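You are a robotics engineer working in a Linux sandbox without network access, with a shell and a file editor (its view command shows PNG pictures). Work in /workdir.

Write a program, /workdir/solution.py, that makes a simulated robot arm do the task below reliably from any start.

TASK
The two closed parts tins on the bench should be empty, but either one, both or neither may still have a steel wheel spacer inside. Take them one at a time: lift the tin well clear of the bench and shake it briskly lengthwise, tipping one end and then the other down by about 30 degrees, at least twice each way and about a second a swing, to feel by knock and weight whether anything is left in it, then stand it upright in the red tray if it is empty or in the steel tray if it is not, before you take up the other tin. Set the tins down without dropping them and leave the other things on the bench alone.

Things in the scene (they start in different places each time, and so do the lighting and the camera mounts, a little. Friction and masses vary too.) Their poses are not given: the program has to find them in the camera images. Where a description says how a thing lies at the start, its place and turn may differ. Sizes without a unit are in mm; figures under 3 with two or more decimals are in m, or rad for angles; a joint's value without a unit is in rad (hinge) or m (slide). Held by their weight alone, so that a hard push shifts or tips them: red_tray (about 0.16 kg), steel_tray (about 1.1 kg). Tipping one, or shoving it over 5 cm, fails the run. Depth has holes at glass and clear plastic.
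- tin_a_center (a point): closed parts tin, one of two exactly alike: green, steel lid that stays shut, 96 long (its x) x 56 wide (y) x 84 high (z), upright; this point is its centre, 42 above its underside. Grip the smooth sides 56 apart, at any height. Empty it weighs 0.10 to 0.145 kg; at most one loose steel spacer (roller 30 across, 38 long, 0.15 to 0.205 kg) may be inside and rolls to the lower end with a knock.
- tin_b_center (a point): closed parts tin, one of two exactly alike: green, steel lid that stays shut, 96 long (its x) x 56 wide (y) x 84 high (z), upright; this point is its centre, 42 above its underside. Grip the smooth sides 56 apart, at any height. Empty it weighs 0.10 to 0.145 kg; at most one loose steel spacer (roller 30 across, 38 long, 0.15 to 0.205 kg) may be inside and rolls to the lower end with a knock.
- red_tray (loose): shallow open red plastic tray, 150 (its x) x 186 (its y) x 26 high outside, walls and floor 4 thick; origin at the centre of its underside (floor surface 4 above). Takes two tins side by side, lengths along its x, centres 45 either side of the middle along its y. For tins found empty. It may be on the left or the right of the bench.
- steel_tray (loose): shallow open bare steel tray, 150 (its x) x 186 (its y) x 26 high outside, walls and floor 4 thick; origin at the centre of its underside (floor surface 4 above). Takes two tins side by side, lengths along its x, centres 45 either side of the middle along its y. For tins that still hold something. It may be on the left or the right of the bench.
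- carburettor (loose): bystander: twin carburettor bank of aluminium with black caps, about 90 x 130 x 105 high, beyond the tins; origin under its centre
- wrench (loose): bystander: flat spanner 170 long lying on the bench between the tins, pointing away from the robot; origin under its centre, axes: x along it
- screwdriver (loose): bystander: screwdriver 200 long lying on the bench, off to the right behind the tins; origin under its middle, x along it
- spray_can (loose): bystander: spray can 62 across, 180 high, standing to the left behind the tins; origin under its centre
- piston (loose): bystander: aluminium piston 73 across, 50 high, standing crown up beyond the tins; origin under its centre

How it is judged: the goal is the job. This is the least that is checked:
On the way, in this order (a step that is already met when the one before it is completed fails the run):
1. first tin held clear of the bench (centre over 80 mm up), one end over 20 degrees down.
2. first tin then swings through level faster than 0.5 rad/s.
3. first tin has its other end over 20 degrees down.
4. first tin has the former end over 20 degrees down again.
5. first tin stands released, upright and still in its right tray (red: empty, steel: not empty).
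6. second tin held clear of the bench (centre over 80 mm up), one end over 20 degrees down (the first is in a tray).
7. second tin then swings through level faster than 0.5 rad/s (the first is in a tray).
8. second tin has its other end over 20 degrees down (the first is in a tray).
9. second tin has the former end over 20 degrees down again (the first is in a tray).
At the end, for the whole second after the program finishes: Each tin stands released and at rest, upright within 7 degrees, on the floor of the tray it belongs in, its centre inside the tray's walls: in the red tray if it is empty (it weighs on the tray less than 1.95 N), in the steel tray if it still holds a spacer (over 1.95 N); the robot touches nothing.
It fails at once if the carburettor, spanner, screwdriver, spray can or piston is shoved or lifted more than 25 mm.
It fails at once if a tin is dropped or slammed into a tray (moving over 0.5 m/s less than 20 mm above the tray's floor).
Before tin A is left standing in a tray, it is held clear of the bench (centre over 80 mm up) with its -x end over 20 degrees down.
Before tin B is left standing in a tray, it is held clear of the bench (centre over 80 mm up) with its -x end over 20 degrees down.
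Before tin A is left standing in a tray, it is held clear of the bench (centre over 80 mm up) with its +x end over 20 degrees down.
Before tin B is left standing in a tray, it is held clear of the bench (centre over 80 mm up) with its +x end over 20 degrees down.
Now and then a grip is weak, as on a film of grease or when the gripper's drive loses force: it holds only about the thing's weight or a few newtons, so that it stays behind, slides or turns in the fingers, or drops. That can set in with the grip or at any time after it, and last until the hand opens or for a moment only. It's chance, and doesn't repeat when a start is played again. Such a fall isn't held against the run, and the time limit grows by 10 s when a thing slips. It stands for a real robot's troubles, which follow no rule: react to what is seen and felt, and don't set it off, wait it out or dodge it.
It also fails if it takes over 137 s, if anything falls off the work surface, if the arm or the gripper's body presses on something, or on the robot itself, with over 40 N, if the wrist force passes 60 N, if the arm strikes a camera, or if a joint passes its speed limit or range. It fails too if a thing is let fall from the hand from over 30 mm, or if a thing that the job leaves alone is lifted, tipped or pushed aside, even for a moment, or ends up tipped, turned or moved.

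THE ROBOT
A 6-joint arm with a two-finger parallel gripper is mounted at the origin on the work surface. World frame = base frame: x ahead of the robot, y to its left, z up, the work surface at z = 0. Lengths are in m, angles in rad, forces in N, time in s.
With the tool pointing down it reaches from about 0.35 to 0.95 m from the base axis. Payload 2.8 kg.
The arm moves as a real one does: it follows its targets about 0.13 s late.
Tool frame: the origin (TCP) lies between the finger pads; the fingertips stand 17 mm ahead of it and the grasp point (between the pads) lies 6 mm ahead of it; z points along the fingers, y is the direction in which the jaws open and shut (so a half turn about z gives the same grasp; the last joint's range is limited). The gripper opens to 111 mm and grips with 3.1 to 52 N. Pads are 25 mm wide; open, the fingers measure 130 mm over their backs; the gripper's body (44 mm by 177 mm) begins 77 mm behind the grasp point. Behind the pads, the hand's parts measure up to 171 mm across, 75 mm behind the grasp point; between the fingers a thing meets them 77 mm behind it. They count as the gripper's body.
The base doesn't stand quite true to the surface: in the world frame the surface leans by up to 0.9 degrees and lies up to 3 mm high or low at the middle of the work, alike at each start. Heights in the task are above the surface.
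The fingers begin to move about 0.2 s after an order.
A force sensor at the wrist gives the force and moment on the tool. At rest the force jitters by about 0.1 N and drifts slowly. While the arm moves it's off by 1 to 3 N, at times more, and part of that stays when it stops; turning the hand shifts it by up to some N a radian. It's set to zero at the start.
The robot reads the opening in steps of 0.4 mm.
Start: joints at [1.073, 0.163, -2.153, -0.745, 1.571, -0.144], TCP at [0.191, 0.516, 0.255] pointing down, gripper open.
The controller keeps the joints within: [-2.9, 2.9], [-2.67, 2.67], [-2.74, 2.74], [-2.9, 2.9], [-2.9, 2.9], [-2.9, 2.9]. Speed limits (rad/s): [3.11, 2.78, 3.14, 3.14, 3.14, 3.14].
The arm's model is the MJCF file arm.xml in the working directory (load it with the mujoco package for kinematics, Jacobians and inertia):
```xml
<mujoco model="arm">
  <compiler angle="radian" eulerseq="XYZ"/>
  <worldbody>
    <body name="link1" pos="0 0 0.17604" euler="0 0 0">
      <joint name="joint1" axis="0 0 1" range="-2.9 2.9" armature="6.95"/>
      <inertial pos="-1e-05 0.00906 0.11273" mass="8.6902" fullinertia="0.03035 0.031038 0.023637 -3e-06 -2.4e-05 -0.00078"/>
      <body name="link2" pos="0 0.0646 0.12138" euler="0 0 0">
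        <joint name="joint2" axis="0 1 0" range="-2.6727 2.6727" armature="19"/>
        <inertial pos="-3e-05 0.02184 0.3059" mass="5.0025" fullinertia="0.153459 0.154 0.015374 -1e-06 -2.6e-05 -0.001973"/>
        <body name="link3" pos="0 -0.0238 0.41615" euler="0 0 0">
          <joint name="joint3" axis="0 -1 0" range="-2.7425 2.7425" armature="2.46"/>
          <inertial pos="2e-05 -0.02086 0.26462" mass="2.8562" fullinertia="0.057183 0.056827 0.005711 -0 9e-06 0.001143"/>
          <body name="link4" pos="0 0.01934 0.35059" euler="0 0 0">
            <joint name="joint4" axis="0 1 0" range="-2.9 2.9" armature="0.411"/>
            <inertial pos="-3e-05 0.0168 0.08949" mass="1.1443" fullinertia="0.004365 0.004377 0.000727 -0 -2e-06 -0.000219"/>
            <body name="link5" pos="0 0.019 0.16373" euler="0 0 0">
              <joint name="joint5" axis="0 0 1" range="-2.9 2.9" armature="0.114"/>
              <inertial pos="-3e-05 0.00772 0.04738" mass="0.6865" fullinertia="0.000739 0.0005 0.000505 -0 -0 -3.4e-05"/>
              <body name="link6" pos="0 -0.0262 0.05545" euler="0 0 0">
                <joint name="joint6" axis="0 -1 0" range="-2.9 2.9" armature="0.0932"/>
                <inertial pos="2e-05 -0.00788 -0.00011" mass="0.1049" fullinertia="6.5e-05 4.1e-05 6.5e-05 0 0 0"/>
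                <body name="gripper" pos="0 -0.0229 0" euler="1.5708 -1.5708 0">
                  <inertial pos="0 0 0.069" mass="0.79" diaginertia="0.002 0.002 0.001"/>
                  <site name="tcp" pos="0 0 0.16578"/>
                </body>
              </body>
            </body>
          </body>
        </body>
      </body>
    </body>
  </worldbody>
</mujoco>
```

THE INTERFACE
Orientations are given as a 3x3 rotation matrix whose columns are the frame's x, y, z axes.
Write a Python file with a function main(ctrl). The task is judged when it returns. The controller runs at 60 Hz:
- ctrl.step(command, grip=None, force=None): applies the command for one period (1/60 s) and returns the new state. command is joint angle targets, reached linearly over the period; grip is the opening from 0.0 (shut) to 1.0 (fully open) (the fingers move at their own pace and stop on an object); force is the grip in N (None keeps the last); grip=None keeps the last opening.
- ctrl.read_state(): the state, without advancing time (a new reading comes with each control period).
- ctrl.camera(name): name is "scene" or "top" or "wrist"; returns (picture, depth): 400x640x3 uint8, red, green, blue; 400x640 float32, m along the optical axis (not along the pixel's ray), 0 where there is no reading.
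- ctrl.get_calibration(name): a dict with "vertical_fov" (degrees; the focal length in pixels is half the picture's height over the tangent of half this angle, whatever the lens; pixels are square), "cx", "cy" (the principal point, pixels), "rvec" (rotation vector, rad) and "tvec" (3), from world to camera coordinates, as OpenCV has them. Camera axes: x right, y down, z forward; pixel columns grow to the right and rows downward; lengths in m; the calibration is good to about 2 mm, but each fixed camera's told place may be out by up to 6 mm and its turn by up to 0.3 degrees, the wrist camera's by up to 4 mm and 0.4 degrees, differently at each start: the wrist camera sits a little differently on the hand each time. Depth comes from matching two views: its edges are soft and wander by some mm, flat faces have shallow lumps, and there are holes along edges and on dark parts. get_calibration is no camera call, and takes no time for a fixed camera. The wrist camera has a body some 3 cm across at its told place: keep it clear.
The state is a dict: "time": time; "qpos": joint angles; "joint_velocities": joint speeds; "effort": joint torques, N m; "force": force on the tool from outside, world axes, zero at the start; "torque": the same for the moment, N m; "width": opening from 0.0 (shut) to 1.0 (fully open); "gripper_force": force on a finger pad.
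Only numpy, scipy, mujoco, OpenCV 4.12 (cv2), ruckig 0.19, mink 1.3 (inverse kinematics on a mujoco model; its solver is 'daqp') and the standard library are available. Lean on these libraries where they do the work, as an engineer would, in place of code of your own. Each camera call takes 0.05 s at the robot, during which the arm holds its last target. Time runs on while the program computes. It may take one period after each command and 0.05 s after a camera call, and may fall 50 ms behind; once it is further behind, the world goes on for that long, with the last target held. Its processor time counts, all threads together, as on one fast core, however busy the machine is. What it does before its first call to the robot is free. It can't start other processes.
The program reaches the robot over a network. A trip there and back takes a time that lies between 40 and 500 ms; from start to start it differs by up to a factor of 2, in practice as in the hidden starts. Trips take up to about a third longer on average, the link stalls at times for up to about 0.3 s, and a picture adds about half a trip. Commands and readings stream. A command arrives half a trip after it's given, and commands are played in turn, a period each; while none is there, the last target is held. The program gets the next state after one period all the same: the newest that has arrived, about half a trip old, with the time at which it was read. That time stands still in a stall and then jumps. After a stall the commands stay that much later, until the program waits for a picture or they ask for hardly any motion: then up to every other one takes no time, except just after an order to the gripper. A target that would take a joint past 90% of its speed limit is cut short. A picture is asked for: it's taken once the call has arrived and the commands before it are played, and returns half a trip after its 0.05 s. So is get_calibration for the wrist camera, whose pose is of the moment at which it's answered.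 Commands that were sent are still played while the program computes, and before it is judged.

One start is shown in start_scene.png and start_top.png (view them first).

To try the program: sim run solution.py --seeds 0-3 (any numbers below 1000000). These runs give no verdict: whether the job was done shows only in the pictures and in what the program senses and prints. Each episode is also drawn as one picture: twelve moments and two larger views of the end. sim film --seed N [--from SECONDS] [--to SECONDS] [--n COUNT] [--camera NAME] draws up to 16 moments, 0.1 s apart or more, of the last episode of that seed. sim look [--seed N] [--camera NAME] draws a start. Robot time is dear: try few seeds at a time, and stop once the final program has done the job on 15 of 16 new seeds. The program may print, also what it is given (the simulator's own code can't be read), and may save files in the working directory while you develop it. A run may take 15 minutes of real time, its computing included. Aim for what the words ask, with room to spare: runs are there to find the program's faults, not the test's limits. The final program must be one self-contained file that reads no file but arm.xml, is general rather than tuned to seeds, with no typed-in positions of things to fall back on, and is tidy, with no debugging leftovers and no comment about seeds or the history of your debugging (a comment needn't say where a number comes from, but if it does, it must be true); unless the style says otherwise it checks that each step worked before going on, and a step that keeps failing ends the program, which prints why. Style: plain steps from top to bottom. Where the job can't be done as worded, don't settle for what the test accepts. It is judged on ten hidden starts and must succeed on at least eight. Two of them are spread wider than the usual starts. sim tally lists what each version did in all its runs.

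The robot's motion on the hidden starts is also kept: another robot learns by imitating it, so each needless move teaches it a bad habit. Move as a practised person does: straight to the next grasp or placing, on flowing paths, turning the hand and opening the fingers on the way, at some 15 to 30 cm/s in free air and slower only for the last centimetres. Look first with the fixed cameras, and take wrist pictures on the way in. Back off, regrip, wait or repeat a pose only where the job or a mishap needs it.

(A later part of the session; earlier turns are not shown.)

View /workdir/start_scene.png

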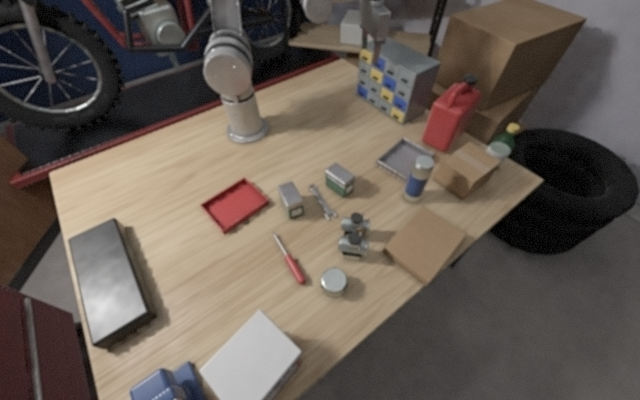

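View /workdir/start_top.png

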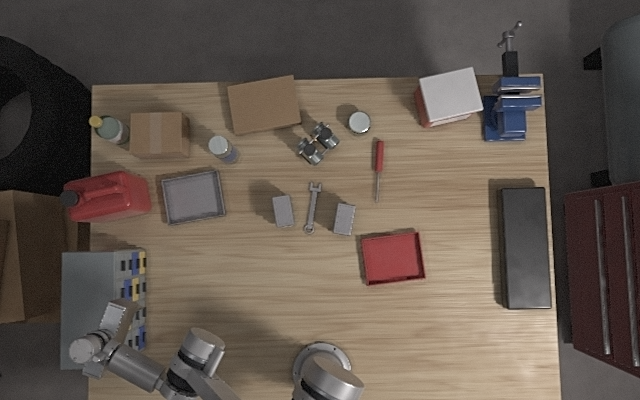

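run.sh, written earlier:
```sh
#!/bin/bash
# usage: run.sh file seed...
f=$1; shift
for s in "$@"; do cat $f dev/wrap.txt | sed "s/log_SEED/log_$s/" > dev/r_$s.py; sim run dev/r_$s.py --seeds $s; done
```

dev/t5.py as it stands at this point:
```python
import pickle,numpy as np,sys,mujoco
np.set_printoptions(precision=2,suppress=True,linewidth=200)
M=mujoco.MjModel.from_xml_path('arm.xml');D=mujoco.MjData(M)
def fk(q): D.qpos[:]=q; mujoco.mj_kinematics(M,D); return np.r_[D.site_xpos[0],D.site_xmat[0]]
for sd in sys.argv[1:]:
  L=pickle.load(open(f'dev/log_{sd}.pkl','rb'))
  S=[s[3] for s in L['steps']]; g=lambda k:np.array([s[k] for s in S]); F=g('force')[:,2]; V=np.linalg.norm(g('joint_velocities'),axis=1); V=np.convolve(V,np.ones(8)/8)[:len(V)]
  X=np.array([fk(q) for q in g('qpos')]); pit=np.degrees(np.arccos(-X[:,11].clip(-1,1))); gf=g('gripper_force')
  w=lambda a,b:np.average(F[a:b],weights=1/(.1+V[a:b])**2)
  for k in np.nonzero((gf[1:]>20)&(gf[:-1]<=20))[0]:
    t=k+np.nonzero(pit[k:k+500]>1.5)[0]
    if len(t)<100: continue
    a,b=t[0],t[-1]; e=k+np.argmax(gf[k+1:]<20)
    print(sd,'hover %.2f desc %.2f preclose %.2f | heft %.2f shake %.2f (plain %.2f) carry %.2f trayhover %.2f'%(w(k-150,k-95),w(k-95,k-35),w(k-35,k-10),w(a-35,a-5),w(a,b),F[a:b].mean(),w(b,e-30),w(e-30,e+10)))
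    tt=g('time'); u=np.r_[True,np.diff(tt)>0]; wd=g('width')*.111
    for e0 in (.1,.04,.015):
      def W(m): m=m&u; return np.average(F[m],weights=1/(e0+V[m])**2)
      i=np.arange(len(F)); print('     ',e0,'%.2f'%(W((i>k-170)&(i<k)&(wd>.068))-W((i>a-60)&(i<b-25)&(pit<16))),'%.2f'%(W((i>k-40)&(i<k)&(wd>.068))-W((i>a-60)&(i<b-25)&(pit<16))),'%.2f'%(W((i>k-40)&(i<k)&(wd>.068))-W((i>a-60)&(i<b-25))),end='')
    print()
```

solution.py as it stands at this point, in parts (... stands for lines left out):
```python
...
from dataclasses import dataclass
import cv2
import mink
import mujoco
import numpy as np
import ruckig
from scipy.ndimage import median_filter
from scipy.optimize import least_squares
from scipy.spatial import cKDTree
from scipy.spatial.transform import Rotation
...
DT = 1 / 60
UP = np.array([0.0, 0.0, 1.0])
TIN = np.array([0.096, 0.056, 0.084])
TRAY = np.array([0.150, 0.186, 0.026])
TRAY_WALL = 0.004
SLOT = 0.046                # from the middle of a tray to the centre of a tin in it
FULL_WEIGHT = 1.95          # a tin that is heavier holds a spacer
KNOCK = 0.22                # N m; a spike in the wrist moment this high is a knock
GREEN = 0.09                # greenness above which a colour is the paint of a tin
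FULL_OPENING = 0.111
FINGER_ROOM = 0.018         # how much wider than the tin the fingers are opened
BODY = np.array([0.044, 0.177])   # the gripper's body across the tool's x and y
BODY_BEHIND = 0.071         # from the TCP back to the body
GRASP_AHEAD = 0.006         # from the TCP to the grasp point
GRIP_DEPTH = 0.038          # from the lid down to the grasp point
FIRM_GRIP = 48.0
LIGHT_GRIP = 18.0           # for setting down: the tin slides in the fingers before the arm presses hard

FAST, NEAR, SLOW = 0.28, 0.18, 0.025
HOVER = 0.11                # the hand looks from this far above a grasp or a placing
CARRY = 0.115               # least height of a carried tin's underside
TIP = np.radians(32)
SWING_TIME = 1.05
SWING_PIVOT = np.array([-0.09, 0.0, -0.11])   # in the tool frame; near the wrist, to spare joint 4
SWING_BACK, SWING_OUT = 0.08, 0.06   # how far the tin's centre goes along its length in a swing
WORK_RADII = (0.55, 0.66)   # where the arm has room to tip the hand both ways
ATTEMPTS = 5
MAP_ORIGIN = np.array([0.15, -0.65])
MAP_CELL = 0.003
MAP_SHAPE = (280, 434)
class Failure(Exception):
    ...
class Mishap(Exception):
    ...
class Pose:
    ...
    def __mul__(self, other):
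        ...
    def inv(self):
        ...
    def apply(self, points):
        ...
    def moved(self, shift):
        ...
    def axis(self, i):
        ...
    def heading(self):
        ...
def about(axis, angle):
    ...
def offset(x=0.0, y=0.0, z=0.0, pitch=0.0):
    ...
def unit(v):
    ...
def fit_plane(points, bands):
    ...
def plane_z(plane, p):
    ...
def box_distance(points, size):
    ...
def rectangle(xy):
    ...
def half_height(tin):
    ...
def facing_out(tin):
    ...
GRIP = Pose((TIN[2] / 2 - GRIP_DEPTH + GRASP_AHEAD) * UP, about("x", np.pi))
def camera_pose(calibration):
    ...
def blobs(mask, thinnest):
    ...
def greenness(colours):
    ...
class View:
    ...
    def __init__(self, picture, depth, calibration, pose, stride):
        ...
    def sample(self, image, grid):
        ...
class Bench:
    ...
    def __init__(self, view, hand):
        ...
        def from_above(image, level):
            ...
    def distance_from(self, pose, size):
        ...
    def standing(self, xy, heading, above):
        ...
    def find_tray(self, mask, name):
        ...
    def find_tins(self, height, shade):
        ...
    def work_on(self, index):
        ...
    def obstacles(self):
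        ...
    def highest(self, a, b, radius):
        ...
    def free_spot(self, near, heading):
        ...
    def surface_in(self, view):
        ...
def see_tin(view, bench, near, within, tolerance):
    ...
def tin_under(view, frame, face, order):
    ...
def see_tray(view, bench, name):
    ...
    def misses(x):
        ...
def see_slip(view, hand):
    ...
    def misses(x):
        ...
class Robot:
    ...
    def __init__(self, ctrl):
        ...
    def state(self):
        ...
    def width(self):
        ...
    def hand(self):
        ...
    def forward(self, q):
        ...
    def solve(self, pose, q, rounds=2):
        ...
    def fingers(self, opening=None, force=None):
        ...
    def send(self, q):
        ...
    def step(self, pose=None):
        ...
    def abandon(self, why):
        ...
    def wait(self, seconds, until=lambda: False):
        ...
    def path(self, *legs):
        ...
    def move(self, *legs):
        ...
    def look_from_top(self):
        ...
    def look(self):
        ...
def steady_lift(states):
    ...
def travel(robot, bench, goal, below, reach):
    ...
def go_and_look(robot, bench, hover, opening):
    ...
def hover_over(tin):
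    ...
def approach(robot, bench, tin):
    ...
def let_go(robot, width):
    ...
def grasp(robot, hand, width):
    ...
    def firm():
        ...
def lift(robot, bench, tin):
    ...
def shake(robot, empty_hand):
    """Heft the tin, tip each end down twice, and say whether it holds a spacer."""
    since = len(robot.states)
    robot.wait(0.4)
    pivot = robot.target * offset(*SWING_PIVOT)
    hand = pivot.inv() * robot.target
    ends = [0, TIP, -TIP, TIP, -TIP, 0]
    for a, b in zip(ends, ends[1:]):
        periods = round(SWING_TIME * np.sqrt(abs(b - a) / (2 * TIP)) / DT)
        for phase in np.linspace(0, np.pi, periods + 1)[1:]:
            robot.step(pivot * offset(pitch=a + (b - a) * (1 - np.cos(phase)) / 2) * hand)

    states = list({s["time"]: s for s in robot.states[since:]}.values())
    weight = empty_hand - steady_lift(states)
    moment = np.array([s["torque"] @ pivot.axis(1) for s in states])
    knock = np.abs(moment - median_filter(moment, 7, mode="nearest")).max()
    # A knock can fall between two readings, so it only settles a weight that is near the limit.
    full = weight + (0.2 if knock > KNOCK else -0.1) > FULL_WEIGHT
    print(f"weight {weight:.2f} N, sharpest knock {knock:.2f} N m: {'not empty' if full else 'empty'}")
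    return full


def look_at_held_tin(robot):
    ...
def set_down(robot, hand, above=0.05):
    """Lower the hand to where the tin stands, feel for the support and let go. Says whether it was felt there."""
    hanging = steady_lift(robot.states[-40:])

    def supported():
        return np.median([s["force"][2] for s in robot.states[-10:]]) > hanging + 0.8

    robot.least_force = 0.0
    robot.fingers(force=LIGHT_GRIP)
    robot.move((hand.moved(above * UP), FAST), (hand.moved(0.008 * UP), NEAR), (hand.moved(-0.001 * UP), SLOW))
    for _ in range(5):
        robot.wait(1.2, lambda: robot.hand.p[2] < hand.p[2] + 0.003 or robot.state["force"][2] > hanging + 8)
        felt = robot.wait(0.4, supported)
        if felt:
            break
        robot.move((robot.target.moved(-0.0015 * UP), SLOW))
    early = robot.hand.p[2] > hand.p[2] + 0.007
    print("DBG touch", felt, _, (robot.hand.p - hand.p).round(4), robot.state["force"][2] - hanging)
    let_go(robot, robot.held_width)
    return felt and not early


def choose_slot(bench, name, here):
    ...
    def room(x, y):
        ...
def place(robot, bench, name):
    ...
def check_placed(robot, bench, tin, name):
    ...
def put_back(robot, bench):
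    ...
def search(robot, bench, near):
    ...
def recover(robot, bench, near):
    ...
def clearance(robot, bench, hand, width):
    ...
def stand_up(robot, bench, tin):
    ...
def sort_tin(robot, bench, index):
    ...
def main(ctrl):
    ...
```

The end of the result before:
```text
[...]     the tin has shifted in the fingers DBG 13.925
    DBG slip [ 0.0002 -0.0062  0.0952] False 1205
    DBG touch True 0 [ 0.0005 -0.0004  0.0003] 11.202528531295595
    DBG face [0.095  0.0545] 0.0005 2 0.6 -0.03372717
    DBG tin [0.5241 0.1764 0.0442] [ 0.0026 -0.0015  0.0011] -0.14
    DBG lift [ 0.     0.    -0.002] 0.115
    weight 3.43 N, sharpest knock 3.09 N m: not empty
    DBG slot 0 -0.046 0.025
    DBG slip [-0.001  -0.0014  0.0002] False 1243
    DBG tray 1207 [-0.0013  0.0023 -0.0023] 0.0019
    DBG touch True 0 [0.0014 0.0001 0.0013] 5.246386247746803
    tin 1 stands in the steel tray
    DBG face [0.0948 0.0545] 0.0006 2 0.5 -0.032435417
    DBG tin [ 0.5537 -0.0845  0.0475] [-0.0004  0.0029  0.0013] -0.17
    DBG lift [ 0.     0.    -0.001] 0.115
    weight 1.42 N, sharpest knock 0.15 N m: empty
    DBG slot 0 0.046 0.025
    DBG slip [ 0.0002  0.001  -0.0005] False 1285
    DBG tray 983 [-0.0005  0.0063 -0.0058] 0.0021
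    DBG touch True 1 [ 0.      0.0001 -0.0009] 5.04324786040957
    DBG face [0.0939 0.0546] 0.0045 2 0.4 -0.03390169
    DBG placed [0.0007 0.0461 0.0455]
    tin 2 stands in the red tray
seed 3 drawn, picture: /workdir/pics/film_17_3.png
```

```bash
cd /workdir; python - <<'E'
s=open('solution.py').read()
def rep(a,b):
    global s
    assert s.count(a)==1,(s.count(a),a); s=s.replace(a,b)
rep("LIGHT_GRIP = 18.0","LIGHT_GRIP = 15.0")
rep('''    robot.fingers(force=LIGHT_GRIP)
    robot.move((hand.moved(above * UP), FAST), (hand.moved(0.008 * UP), NEAR), (hand.moved(-0.001 * UP), SLOW))
''','''    easing = list(np.geomspace(FIRM_GRIP, LIGHT_GRIP, 24))   # a sudden change jolts the tin loose
    for pose in robot.path((hand.moved(above * UP), FAST), (hand.moved(0.009 * UP), NEAR), (hand.moved(-0.0005 * UP), SLOW)):
        if easing:
            robot.fingers(force=easing.pop(0))
        robot.step(pose)
''')
open('solution.py','w').write(s)
E
dev/run.sh solution.py 18 25 31 | grep -v 'DBG cam\|DBG face\|1 run'
cat > dev/t5.py <<'E'
import pickle,numpy as np,sys,mujoco
M=mujoco.MjModel.from_xml_path('arm.xml');D=mujoco.MjData(M)
def fk(q): D.qpos[:]=q; mujoco.mj_kinematics(M,D); return np.r_[D.site_xpos[0],D.site_xmat[0]]
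rows=[]
for sd in sys.argv[1:]:
  L=pickle.load(open(f'dev/log_{sd}.pkl','rb'))
  S=[s[3] for s in L['steps']]; g=lambda k:np.array([s[k] for s in S]); F=g('force')[:,2]; V=np.linalg.norm(g('joint_velocities'),axis=1); V=np.convolve(V,np.ones(8)/8)[:len(V)]
  X=np.array([fk(q) for q in g('qpos')]); pit=np.degrees(np.arccos(-X[:,11].clip(-1,1))); gf=g('gripper_force'); u=np.r_[True,np.diff(g('time'))>0]; wd=g('width')*.111; i=np.arange(len(F))
  def W(m,e=.04): m=m&u; return np.average(F[m],weights=1/(e+V[m])**2)
  for k in np.nonzero((gf[1:]>20)&(gf[:-1]<=20))[0]:
    t=k+np.nonzero(pit[k:k+480]>1.5)[0]; e=k+np.argmax(gf[k+1:]<20); o=k+1+np.argmax(gf[k+1:]<2)
    if len(t)<100 or e<t[-1]: continue
    a,b=t[0],t[-1]
    pre=W((i>k-45)&(i<k)&(wd>.064)); pre2=W((i>k-45)&(i<k)&(wd>.0725)); hov=W((i>k-150)&(i<k-60),.015); heft=W((i>a-40)&(i<a),.015); sh=W((i>a-60)&(i<b-25)); th=W((i>b)&(i<e),.015); post=W((i>o+10)&(i<o+40),.015)
    r=[th-post,pre-sh,pre2-sh,pre2-heft,hov-heft,hov-sh,(hov+pre2)/2-sh]; r[0]*=-1; rows.append(r); print(sd,np.round(r,2),np.round([hov,pre,pre2,post],2))
rows=np.array(rows); d=rows-rows[:,:1]; print(d.mean(0).round(2),d.std(0).round(2)); e=rows[rows[:,0]<1.95]; print(e.mean(0).round(2),e.std(0).round(2),e.max(0).round(2))
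E
python dev/t5.py 1 2 3 4 11 14 18 25 31 37 47 56
```

```text
seed 18: ran (36.03 s, 0.2 s of it while the program computed)
  peaks (forces smoothed over 0.04 s; joint_speed as a share of its limit): {'wrist_N': 16.5, 'joint_speed': 0.82}
  printed:
    DBG red 0.007695366695023303 [ 0.56745001 -0.35765002 -0.00241444]
    DBG steel 0.007319184410725477 [ 0.43538617  0.33313861 -0.00968236]
    DBG [0.02, 0.025, 0.069, 0.076, 0.255]
    DBG tin [0.5361 0.1071 0.0459] [-0.0024 -0.0036  0.0105] 0.17
    DBG lift [ 0.01  0.   -0.01] 0.115
    weight 1.04 N, sharpest knock 0.13 N m: empty
    DBG slot 0 0.046 0.025
    DBG slip [-0.0008  0.0002  0.0018] False 1354
    DBG tray 1261 [-0.0047 -0.0038  0.0062] 0.0019
    DBG touch True 1 [ 0.0001 -0.0002 -0.0004] 7.782744593670147
    tin 1 stands in the red tray
    DBG tin [ 0.3749 -0.2163  0.0477] [-0.0049 -0.0019  0.0114] -0.49
    DBG lift [ 0.15  0.03 -0.01] 0.12189243072563283
    weight 2.87 N, sharpest knock 2.00 N m: not empty
    DBG slot 0 -0.046 0.025
    DBG slip [ 0.0014 -0.0013 -0.0032] False 1376
    DBG tray 1089 [-0.0055 -0.0095 -0.0122] 0.0019
    DBG touch True 0 [0.0008 0.0011 0.0015] 5.253899775475631
    DBG placed [ 0.0045 -0.0445  0.0482]
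    tin 2 stands in the steel tray
seed 18 drawn, picture: /workdir/pics/film_18_18.png
seed 25: ran (36.03 s, 0.12 s of it while the program computed)
  peaks (forces smoothed over 0.04 s; joint_speed as a share of its limit): {'wrist_N': 8.32, 'joint_speed': 0.8}
  printed:
    DBG red 0.004967621952212481 [ 0.38554486  0.36789777 -0.00955879]
    DBG steel 0.030374514385034836 [ 0.54183356 -0.34122412  0.00083067]
    DBG [0.014, 0.014, 0.066, 0.071, 0.085, 0.243]
    DBG tin [0.4948 0.1108 0.0418] [0.0021 0.0022 0.0053] -0.13
    DBG lift [ 0.04   0.02  -0.005] 0.115
    weight 1.53 N, sharpest knock 0.12 N m: empty
    DBG slot 0 -0.046 0.025
    DBG slip [-0.0016  0.0006 -0.0022] False 1297
    DBG tray 1390 [ 0.0044 -0.0022 -0.0006] 0.002
    DBG touch True 0 [-0.0016 -0.0003  0.0005] 2.7720448282417625
    tin 1 stands in the red tray
    DBG tin [ 0.6109 -0.1813  0.0464] [0.0034 0.0037 0.0052] 0.11
    DBG lift [ 0.     0.01  -0.005] 0.115
    weight 2.98 N, sharpest knock 1.88 N m: not empty
    DBG slot 0 0.046 0.025
    DBG slip [0.0001 0.0012 0.0009] False 1327
    DBG tray 1193 [-0.0013  0.0005  0.0161] 0.0019
    DBG touch True 0 [-0.      0.0002  0.0006] 12.088012711693935
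    DBG placed [-0.0004  0.048   0.046 ]
    tin 2 stands in the steel tray
seed 25 drawn, picture: /workdir/pics/film_19_25.png
seed 31: ran (37.31 s, 0.12 s of it while the program computed)
  peaks (forces smoothed over 0.04 s; joint_speed as a share of its limit): {'wrist_N': 19.56, 'joint_speed': 0.82}
  printed:
    DBG red 0.008526724975704569 [ 0.5505     -0.2855      0.00809777]
    DBG steel 0.010381852408436514 [0.55110779 0.26465988 0.00242435]
    DBG [0.019, 0.024, 0.117, 0.211]
    DBG tin [0.5114 0.1018 0.0443] [-0.0054 -0.0042 -0.0013] 0.17
    DBG lift [ 0.04  -0.01   0.002] 0.115
    weight 1.30 N, sharpest knock 0.14 N m: empty
    DBG slot 0 0.046 0.025
    DBG slip [-0.0016 -0.0002  0.0056] False 1169
    DBG tray 1137 [-0.0069 -0.0026 -0.0152] 0.002
    DBG touch True 2 [ 0.0003 -0.0002 -0.0017] 10.359702064362038
    tin 1 stands in the red tray
    DBG tin [ 0.4956 -0.0972  0.0469] [-0.0098  0.0012 -0.0007] -0.17
    DBG lift [0.05  0.    0.001] 0.115
    weight 1.48 N, sharpest knock 0.12 N m: empty
    DBG slot 0 -0.04600000000000004 0.025
    DBG slip [ 0.0005 -0.0021  0.0032] False 1186
    DBG tray 610 [-0.0006 -0.0027 -0.0005] 0.0017
    DBG touch True 0 [ 0.0004 -0.0007  0.0004] 4.112459246374945
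    DBG placed [ 0.0019 -0.047   0.0477]
    tin 2 stands in the red tray
seed 31 drawn, picture: /workdir/pics/film_20_31.png
1 [1.39 1.41 1.42 1.42 1.49 1.49 1.45] [0.19 0.11 0.12 0.08]
1 [3.13 2.94 2.94 2.91 3.02 3.05 2.99] [0.16 0.05 0.05 0.16]
2 [1.34 1.41 1.39 1.39 1.69 1.69 1.54] [ 0.27 -0.01 -0.03 -0.05]
2 [3.05 3.64 3.69 3.76 3.58 3.5  3.6 ] [ 0.11  0.24  0.29 -0.06]
3 [3.2  3.45 3.47 3.44 3.37 3.4  3.44] [-0.18 -0.14 -0.12 -0.19]
3 [1.01 1.41 1.47 1.47 1.13 1.13 1.3 ] [-0.26  0.02  0.08 -0.26]
4 [1.5  1.4  1.43 1.43 1.56 1.57 1.5 ] [0.2  0.03 0.06 0.2 ]
4 [1.28 1.14 1.04 1.01 1.09 1.12 1.08] [0.17 0.19 0.09 0.08]
11 [1.2  1.6  1.6  1.65 1.66 1.61 1.61] [0.18 0.17 0.17 0.22]
11 [2.95 3.12 3.07 3.02 2.98 3.03 3.05] [0.18 0.26 0.21 0.31]
14 [2.95 3.05 3.09 3.05 3.15 3.19 3.14] [ 0.01 -0.14 -0.09  0.  ]
14 [1.29 1.65 1.64 1.6  1.55 1.59 1.61] [ 0.01  0.07  0.06 -0.24]
18 [1.4  1.02 1.06 1.04 0.98 0.99 1.02] [-0.09 -0.06 -0.02  0.17]
18 [2.8  2.88 2.89 2.86 2.71 2.74 2.81] [-0.06  0.08  0.1   0.1 ]
25 [1.21 1.55 1.55 1.54 1.57 1.59 1.57] [0.37 0.33 0.34 0.15]
25 [3.23 2.99 2.94 2.97 3.36 3.33 3.13] [0.44 0.1  0.04 0.36]
31 [1.78 1.31 1.39 1.35 1.39 1.43 1.41] [ 0.01 -0.11 -0.03  0.15]
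31 [1.36 1.49 1.45 1.45 1.36 1.36 1.4 ] [-0.22 -0.09 -0.13  0.11]
37 [2.86 3.12 3.16 3.13 2.93 2.95 3.05] [-0.12  0.05  0.08 -0.14]
37 [1.67 1.1  1.09 1.05 0.99 1.03 1.06] [-0.1  -0.04 -0.04  0.23]
47 [2.95 2.7  2.72 2.64 2.82 2.9  2.81] [-0.09 -0.29 -0.27 -0.1 ]
47 [1.37 1.13 1.18 1.19 1.25 1.24 1.21] [-0.16 -0.27 -0.22  0.01]
56 [3.04 3.14 2.99 2.97 3.07 3.09 3.04] [-0.13 -0.08 -0.23 -0.13]
56 [1.46 1.   1.01 1.   0.93 0.94 0.97] [-0.17 -0.1  -0.09  0.09]
[ 0.    0.01  0.01 -0.    0.01  0.02  0.02] [0.   0.31 0.31 0.32 0.29 0.28 0.28]
[1.38 1.33 1.34 1.33 1.33 1.34 1.34] [0.19 0.21 0.21 0.22 0.26 0.25 0.22] [1.78 1.65 1.64 1.65 1.69 1.69 1.61]
```

```bash
cd /workdir; sed -i 's/weight + (0.2 if knock > KNOCK else -0.1)/weight + (0.25 if knock > KNOCK else -0.25)/' solution.py
cat > dev/drop.txt <<'E'

class _Drop:
    def __init__(s,c,k,n): s.c=c; s.k=k; s.n=n; s.t=None
    def __getattr__(s,a): return getattr(s.c,a)
    def step(s,q,grip=None,force=None):
        if grip==0.0:
            s.k-=1
            if s.k==0: s.t=0
        if s.t is not None:
            s.t+=1
            if s.t==s.n: grip=0.53; print('INJECT')
            if s.t==s.n+22: grip=0.0
        return s.c.step(q,grip,force)
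_m0=main
def main(ctrl): _m0(_Drop(ctrl,*ARGS))
E
(cat solution.py; sed "s/ARGS/(1,215)/" dev/drop.txt) > dev/i.py; dev/run.sh dev/i.py 3 | grep -v 'DBG cam\|1 run\|DBG red\|DBG steel'
```

```text
seed 3: ran (44.69 s, 0.18 s of it while the program computed)
  peaks (forces smoothed over 0.04 s; joint_speed as a share of its limit): {'wrist_N': 24.09, 'joint_speed': 0.82}
  printed:
    DBG [0.008, 0.02, 0.103, 0.113, 0.222]
    DBG face [0.094  0.0528] 0.0005 2 0.5 -0.033061028
    DBG tin [0.5144 0.0451 0.0458] [0.0007 0.0068 0.0019] -0.39
    DBG lift [ 0.04   0.    -0.002] 0.115
    INJECT
    the grip has gone weak DBG 9.7583
    the tin has slipped out of the fingers
    DBG face [0.0935 0.054 ] 0.0005 2 0.8 -0.033616543
    DBG face [0.0936 0.054 ] 0.0005 2 0.6 -0.032779694
    DBG tin [0.4655 0.0794 0.0427] [-0.0016 -0.0009 -0.0027] -0.73
    DBG lift [0.08  0.    0.001] 0.115
    weight 3.32 N, sharpest knock 2.28 N m: not empty
    DBG slot 0 -0.046 0.025
    DBG slip [ 0.0026 -0.0003 -0.0034] False 1311
    DBG tray 1102 [-0.0013  0.0025  0.0016] 0.0018
    DBG touch True 0 [0.0011 0.0003 0.0008] 7.663571574553538
    tin 1 stands in the steel tray
    DBG face [0.0938 0.0551] 0.0006 2 0.5 -0.03217697
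    DBG tin [ 0.5542 -0.0847  0.0475] [0.0002 0.0027 0.0013] -0.18
    DBG lift [ 0.     0.    -0.001] 0.115
    weight 1.11 N, sharpest knock 0.13 N m: empty
    DBG slot 0 0.046 0.025
    DBG slip [-0.0008  0.0008  0.0005] False 1270
    DBG tray 1143 [-0.0008  0.0065 -0.0044] 0.002
    DBG touch True 1 [-0.      0.0001 -0.0005] 2.758341474353239
    DBG face [0.0952 0.0538] 0.0046 2 0.4 -0.033866882
    DBG placed [0.0001 0.0464 0.0459]
    tin 2 stands in the red tray
seed 3 drawn, picture: /workdir/pics/film_21_3.png
```

```bash
cd /workdir; drop(){ (cat solution.py; sed "s/ARGS/$2/" dev/drop.txt) > dev/i.py; dev/run.sh dev/i.py $1 | grep -v 'DBG cam\|1 run\|DBG red\|DBG steel\|DBG tray\|DBG slot\|DBG \['; }; drop 1 "(1,170)"; drop 2 "(2,315)"; drop 18 "(1,440)"; drop 4 "(2,445)"
```

```text
seed 1: ran (45.93 s, 0.19 s of it while the program computed)
  peaks (forces smoothed over 0.04 s; joint_speed as a share of its limit): {'wrist_N': 14.0, 'joint_speed': 0.8}
  printed:
    DBG face [0.0945 0.0536] 0.0005 2 0.8 -0.004444599
    DBG tin [0.5861 0.1194 0.0436] [ 0.0071 -0.0106  0.0061] -0.02
    DBG lift [ 0.     0.01  -0.006] 0.1166217640042305
    INJECT
    the grip has gone weak DBG 9.125
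    the tin has slipped out of the fingers
    DBG face [0.0935 0.0552] 0.0005 2 0.9 -0.006849766
    DBG face [0.0939 0.0534] 0.0005 2 0.8 -0.004114151
    DBG tin [0.7169 0.1339 0.0441] [ 0.0004 -0.0012 -0.0015] -0.02
    DBG lift [-0.08   0.    -0.006] 0.12748548537492752
    weight 1.03 N, sharpest knock 0.11 N m: empty
    DBG slip [ 0.0019  0.003  -0.0003] False 1360
    DBG touch True 0 [-0.0007  0.0004  0.0009] 14.777760923590268
    tin 1 stands in the red tray
    DBG face [0.0937 0.0555] 0.0006 2 0.6 -0.0045251846
    DBG tin [ 0.6013 -0.0979  0.0467] [ 0.0063 -0.0026  0.007 ] -0.39
    DBG lift [ 0.     0.    -0.007] 0.115
    weight 2.97 N, sharpest knock 1.43 N m: not empty
    DBG slip [-0.0001 -0.0005  0.0007] False 1291
    DBG touch True 1 [-0.0006  0.0004 -0.0007] 3.546299327710929
    DBG face [0.0944 0.0545] 0.0046 2 0.5 -0.004649639
    DBG placed [0.0007 0.0467 0.0454]
    tin 2 stands in the steel tray
seed 1 drawn, picture: /workdir/pics/film_22_1.png
seed 2: ran (34.83 s, 0.28 s of it while the program computed)
  peaks (forces smoothed over 0.04 s; joint_speed as a share of its limit): {'wrist_N': 12.15, 'joint_speed': 0.81}
  printed:
    DBG face [0.0953 0.0529] 0.0005 2 1.0 -0.013932943
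    DBG tin [0.5615 0.0996 0.0425] [-0.0085 -0.0004 -0.0065] -0.06
    DBG lift [0.    0.    0.006] 0.115
    weight 1.48 N, sharpest knock 0.15 N m: empty
    DBG slip [ 0.0004  0.0009 -0.0009] False 1327
    DBG touch True 0 [-0.0012 -0.0002  0.0003] 14.273749521320989
    tin 1 stands in the red tray
    DBG face [0.0949 0.0535] 0.0006 2 1.0 -0.01176548
    DBG tin [ 0.5636 -0.1012  0.0449] [-0.0112 -0.0021 -0.0066] 0.36
    DBG lift [0.    0.    0.006] 0.115
    INJECT
    the grip has gone weak DBG 27.75
    the tin has slipped out of the fingers
    DBG face [0.0825 0.0544] 0.0119 2 0.7 0.059013367
    DBG face [0.0825 0.0544] -0.0001 0 0.7 0.059013367
    DBG face [0.082 0.054] 0.0119 2 1.2 0.043593884
    DBG face [0.082 0.054] -0.0001 0 1.2 0.043593884
    DBG tin [ 0.6883 -0.0719  0.0514] [0.0009 0.0002 0.0026] -1.57
    stopped: the fallen tin lies where the hand cannot stand it up
seed 2 drawn, picture: /workdir/pics/film_23_2.png
seed 18: ran (60.17 s, 0.35 s of it while the program computed)
  peaks (forces smoothed over 0.04 s; joint_speed as a share of its limit): {'wrist_N': 21.05, 'joint_speed': 0.82}
  printed:
    DBG face [0.0939 0.0545] 0.0007 2 0.7 -0.004635334
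    DBG tin [0.5368 0.1072 0.0458] [-0.0017 -0.0035  0.0105] 0.15
    DBG lift [ 0.01  0.   -0.01] 0.115
    weight 0.93 N, sharpest knock 0.16 N m: empty
    INJECT
    the grip has gone weak DBG 13.5083
    the tin has slipped out of the fingers
    DBG face [0.0928 0.0828] -0.0002 1 1.2 0.17901659
    DBG face [0.0951 0.0818] -0.0002 1 1.3 0.18647003
    DBG tin [ 0.5633 -0.1143  0.0336] [ 0.0023 -0.0025  0.0014] 0.12
    DBG stand 1.6046302890316784 [-0.06  0.5  -0.87] [ 0.1  -0.86 -0.5 ] [ 0.56327852 -0.11427755  0.04756374]
    DBG touch True 0 [0.0001 0.0001 0.0013] 1.40737481037075
    DBG face [0.0941 0.0537] 0.0007 2 0.6 -0.004509926
    DBG tin [ 0.5605 -0.1179  0.0488] [-0.0028 -0.0036  0.0012] 0.11
    DBG lift [ 0.     0.    -0.011] 0.115
    weight 1.41 N, sharpest knock 0.13 N m: empty
    DBG slip [ 0.0009 -0.0004  0.0034] False 1371
    DBG touch True 0 [ 0.0003 -0.0001 -0.    ] 0.8666553747381286
    tin 1 stands in the red tray
    DBG face [0.0959 0.054 ] 0.0007 2 0.6 -0.0052661896
    DBG tin [ 0.3752 -0.2162  0.0477] [-0.0046 -0.0018  0.0113] -0.49
    DBG lift [ 0.15  0.03 -0.01] 0.12154562747579509
    weight 2.72 N, sharpest knock 1.82 N m: not empty
    DBG slip [ 0.0014 -0.0008 -0.003 ] False 1383
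    DBG touch True 0 [0.0006 0.0025 0.0037] 6.780160140512306
    DBG face [0.0949 0.0538] 0.0047 2 0.8 -0.0044698715
    DBG placed [ 0.0056 -0.0435  0.0482]
    tin 2 stands in the steel tray
seed 18 drawn, picture: /workdir/pics/film_24_18.png
seed 4: ran (62.17 s, 0.36 s of it while the program computed)
  peaks (forces smoothed over 0.04 s; joint_speed as a share of its limit): {'wrist_N': 16.68, 'joint_speed': 0.82}
  printed:
    DBG face [0.0941 0.0539] 0.0004 2 0.9 -0.037916183
    DBG tin [0.5481 0.1168 0.0404] [ 0.0021 -0.0027 -0.0016] -0.04
    DBG lift [0.    0.    0.002] 0.115
    weight 1.50 N, sharpest knock 0.11 N m: empty
    DBG slip [-0.001   0.0003  0.003 ] False 1153
    DBG touch True 0 [0.0005 0.0005 0.0004] 4.067646952355345
    tin 1 stands in the red tray
    DBG face [0.0957 0.0538] 0.0005 2 0.8 -0.03704405
    DBG tin [ 0.5865 -0.0711  0.0426] [ 0.0049  0.001  -0.0017] 0.37
    DBG lift [ 0.    -0.01   0.002] 0.115
    weight 1.29 N, sharpest knock 0.13 N m: empty
    INJECT
    the grip has gone weak DBG 29.3667
    the tin has slipped out of the fingers
    DBG face [0.0944 0.0827] -0.0003 1 0.6 0.15005255
    DBG face [0.0945 0.0824] -0.0002 1 0.6 0.15141773
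    DBG tin [0.4982 0.1548 0.024 ] [-0.0007  0.0011 -0.0013] 0.66
    DBG stand 2.5535173904870976 [ 0.31 -0.4  -0.87] [ 0.21  0.84 -0.5 ] [0.5281637  0.15482439 0.03798174]
    DBG touch True 0 [0.     0.0006 0.004 ] 8.570023901392371
    DBG face [0.0944 0.0539] 0.0005 2 0.7 -0.037981987
    DBG tin [0.5299 0.1548 0.0416] [ 0.0017 -0.      0.0036] -0.23
    DBG lift [ 0.  0. -0.] 0.115
    weight 1.33 N, sharpest knock 0.12 N m: empty
    DBG slip [-0.0012 -0.0036  0.0028] False 1119
    DBG touch True 1 [ 0.0007  0.0004 -0.0005] 14.247545794681741
    DBG face [0.0947 0.0539] 0.0045 2 0.8 -0.040525436
    DBG placed [0.     0.0348 0.0464]
    tin 2 stands in the red tray
seed 4 drawn, picture: /workdir/pics/film_25_4.png
```

View /workdir/pics/film_23_2.png

```bash
cd /workdir; sim film --seed 4 --from 28 --to 46 --n 16 --camera scene
```

View /workdir/pics/part_1_4.png

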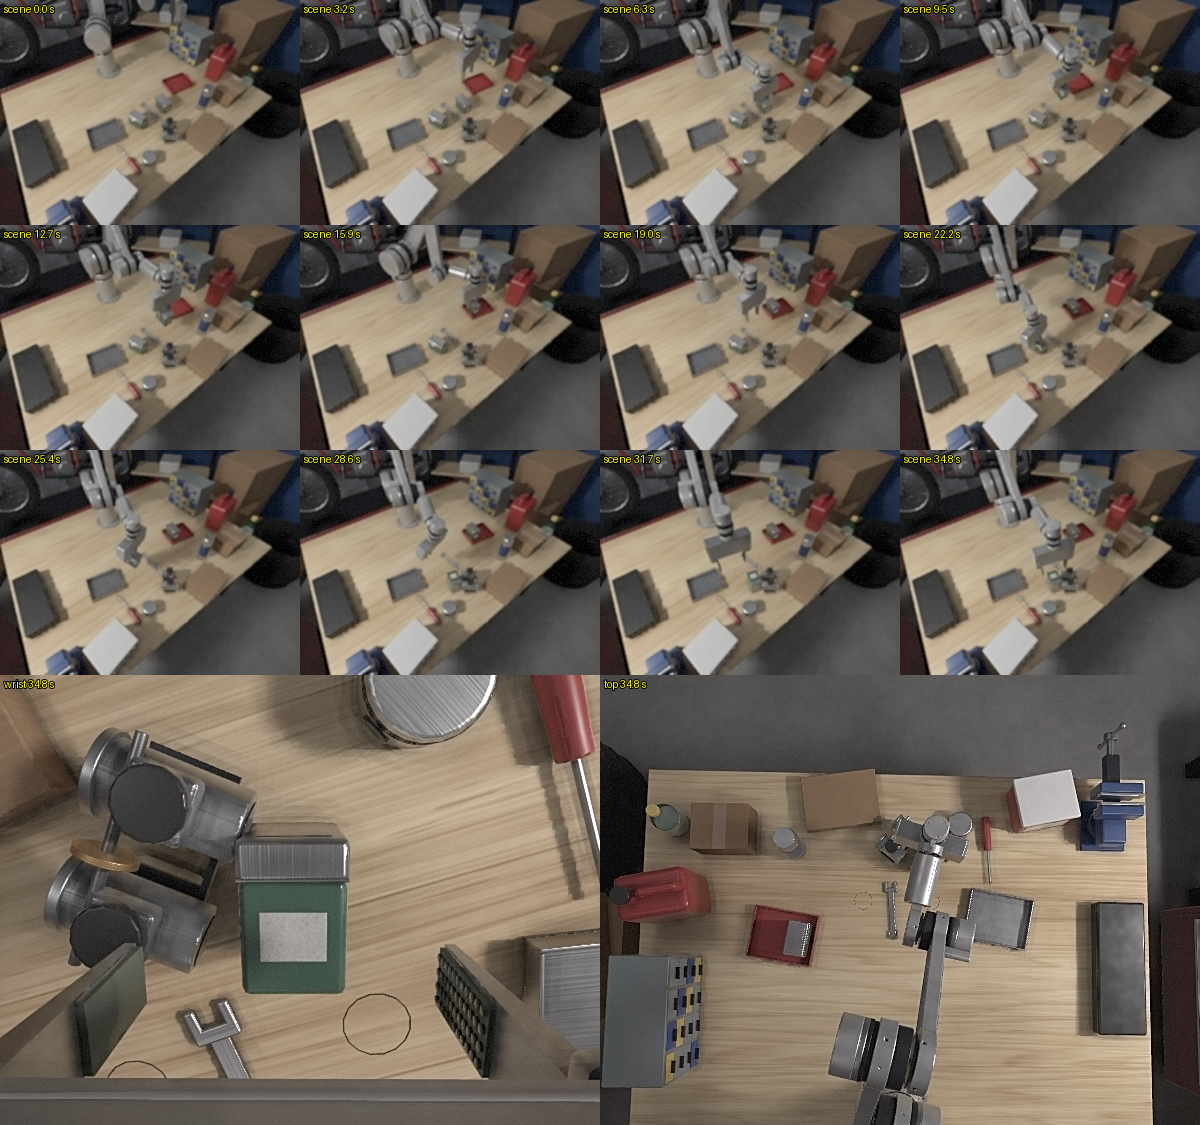

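```text
picture: /workdir/pics/part_1_4.png
```

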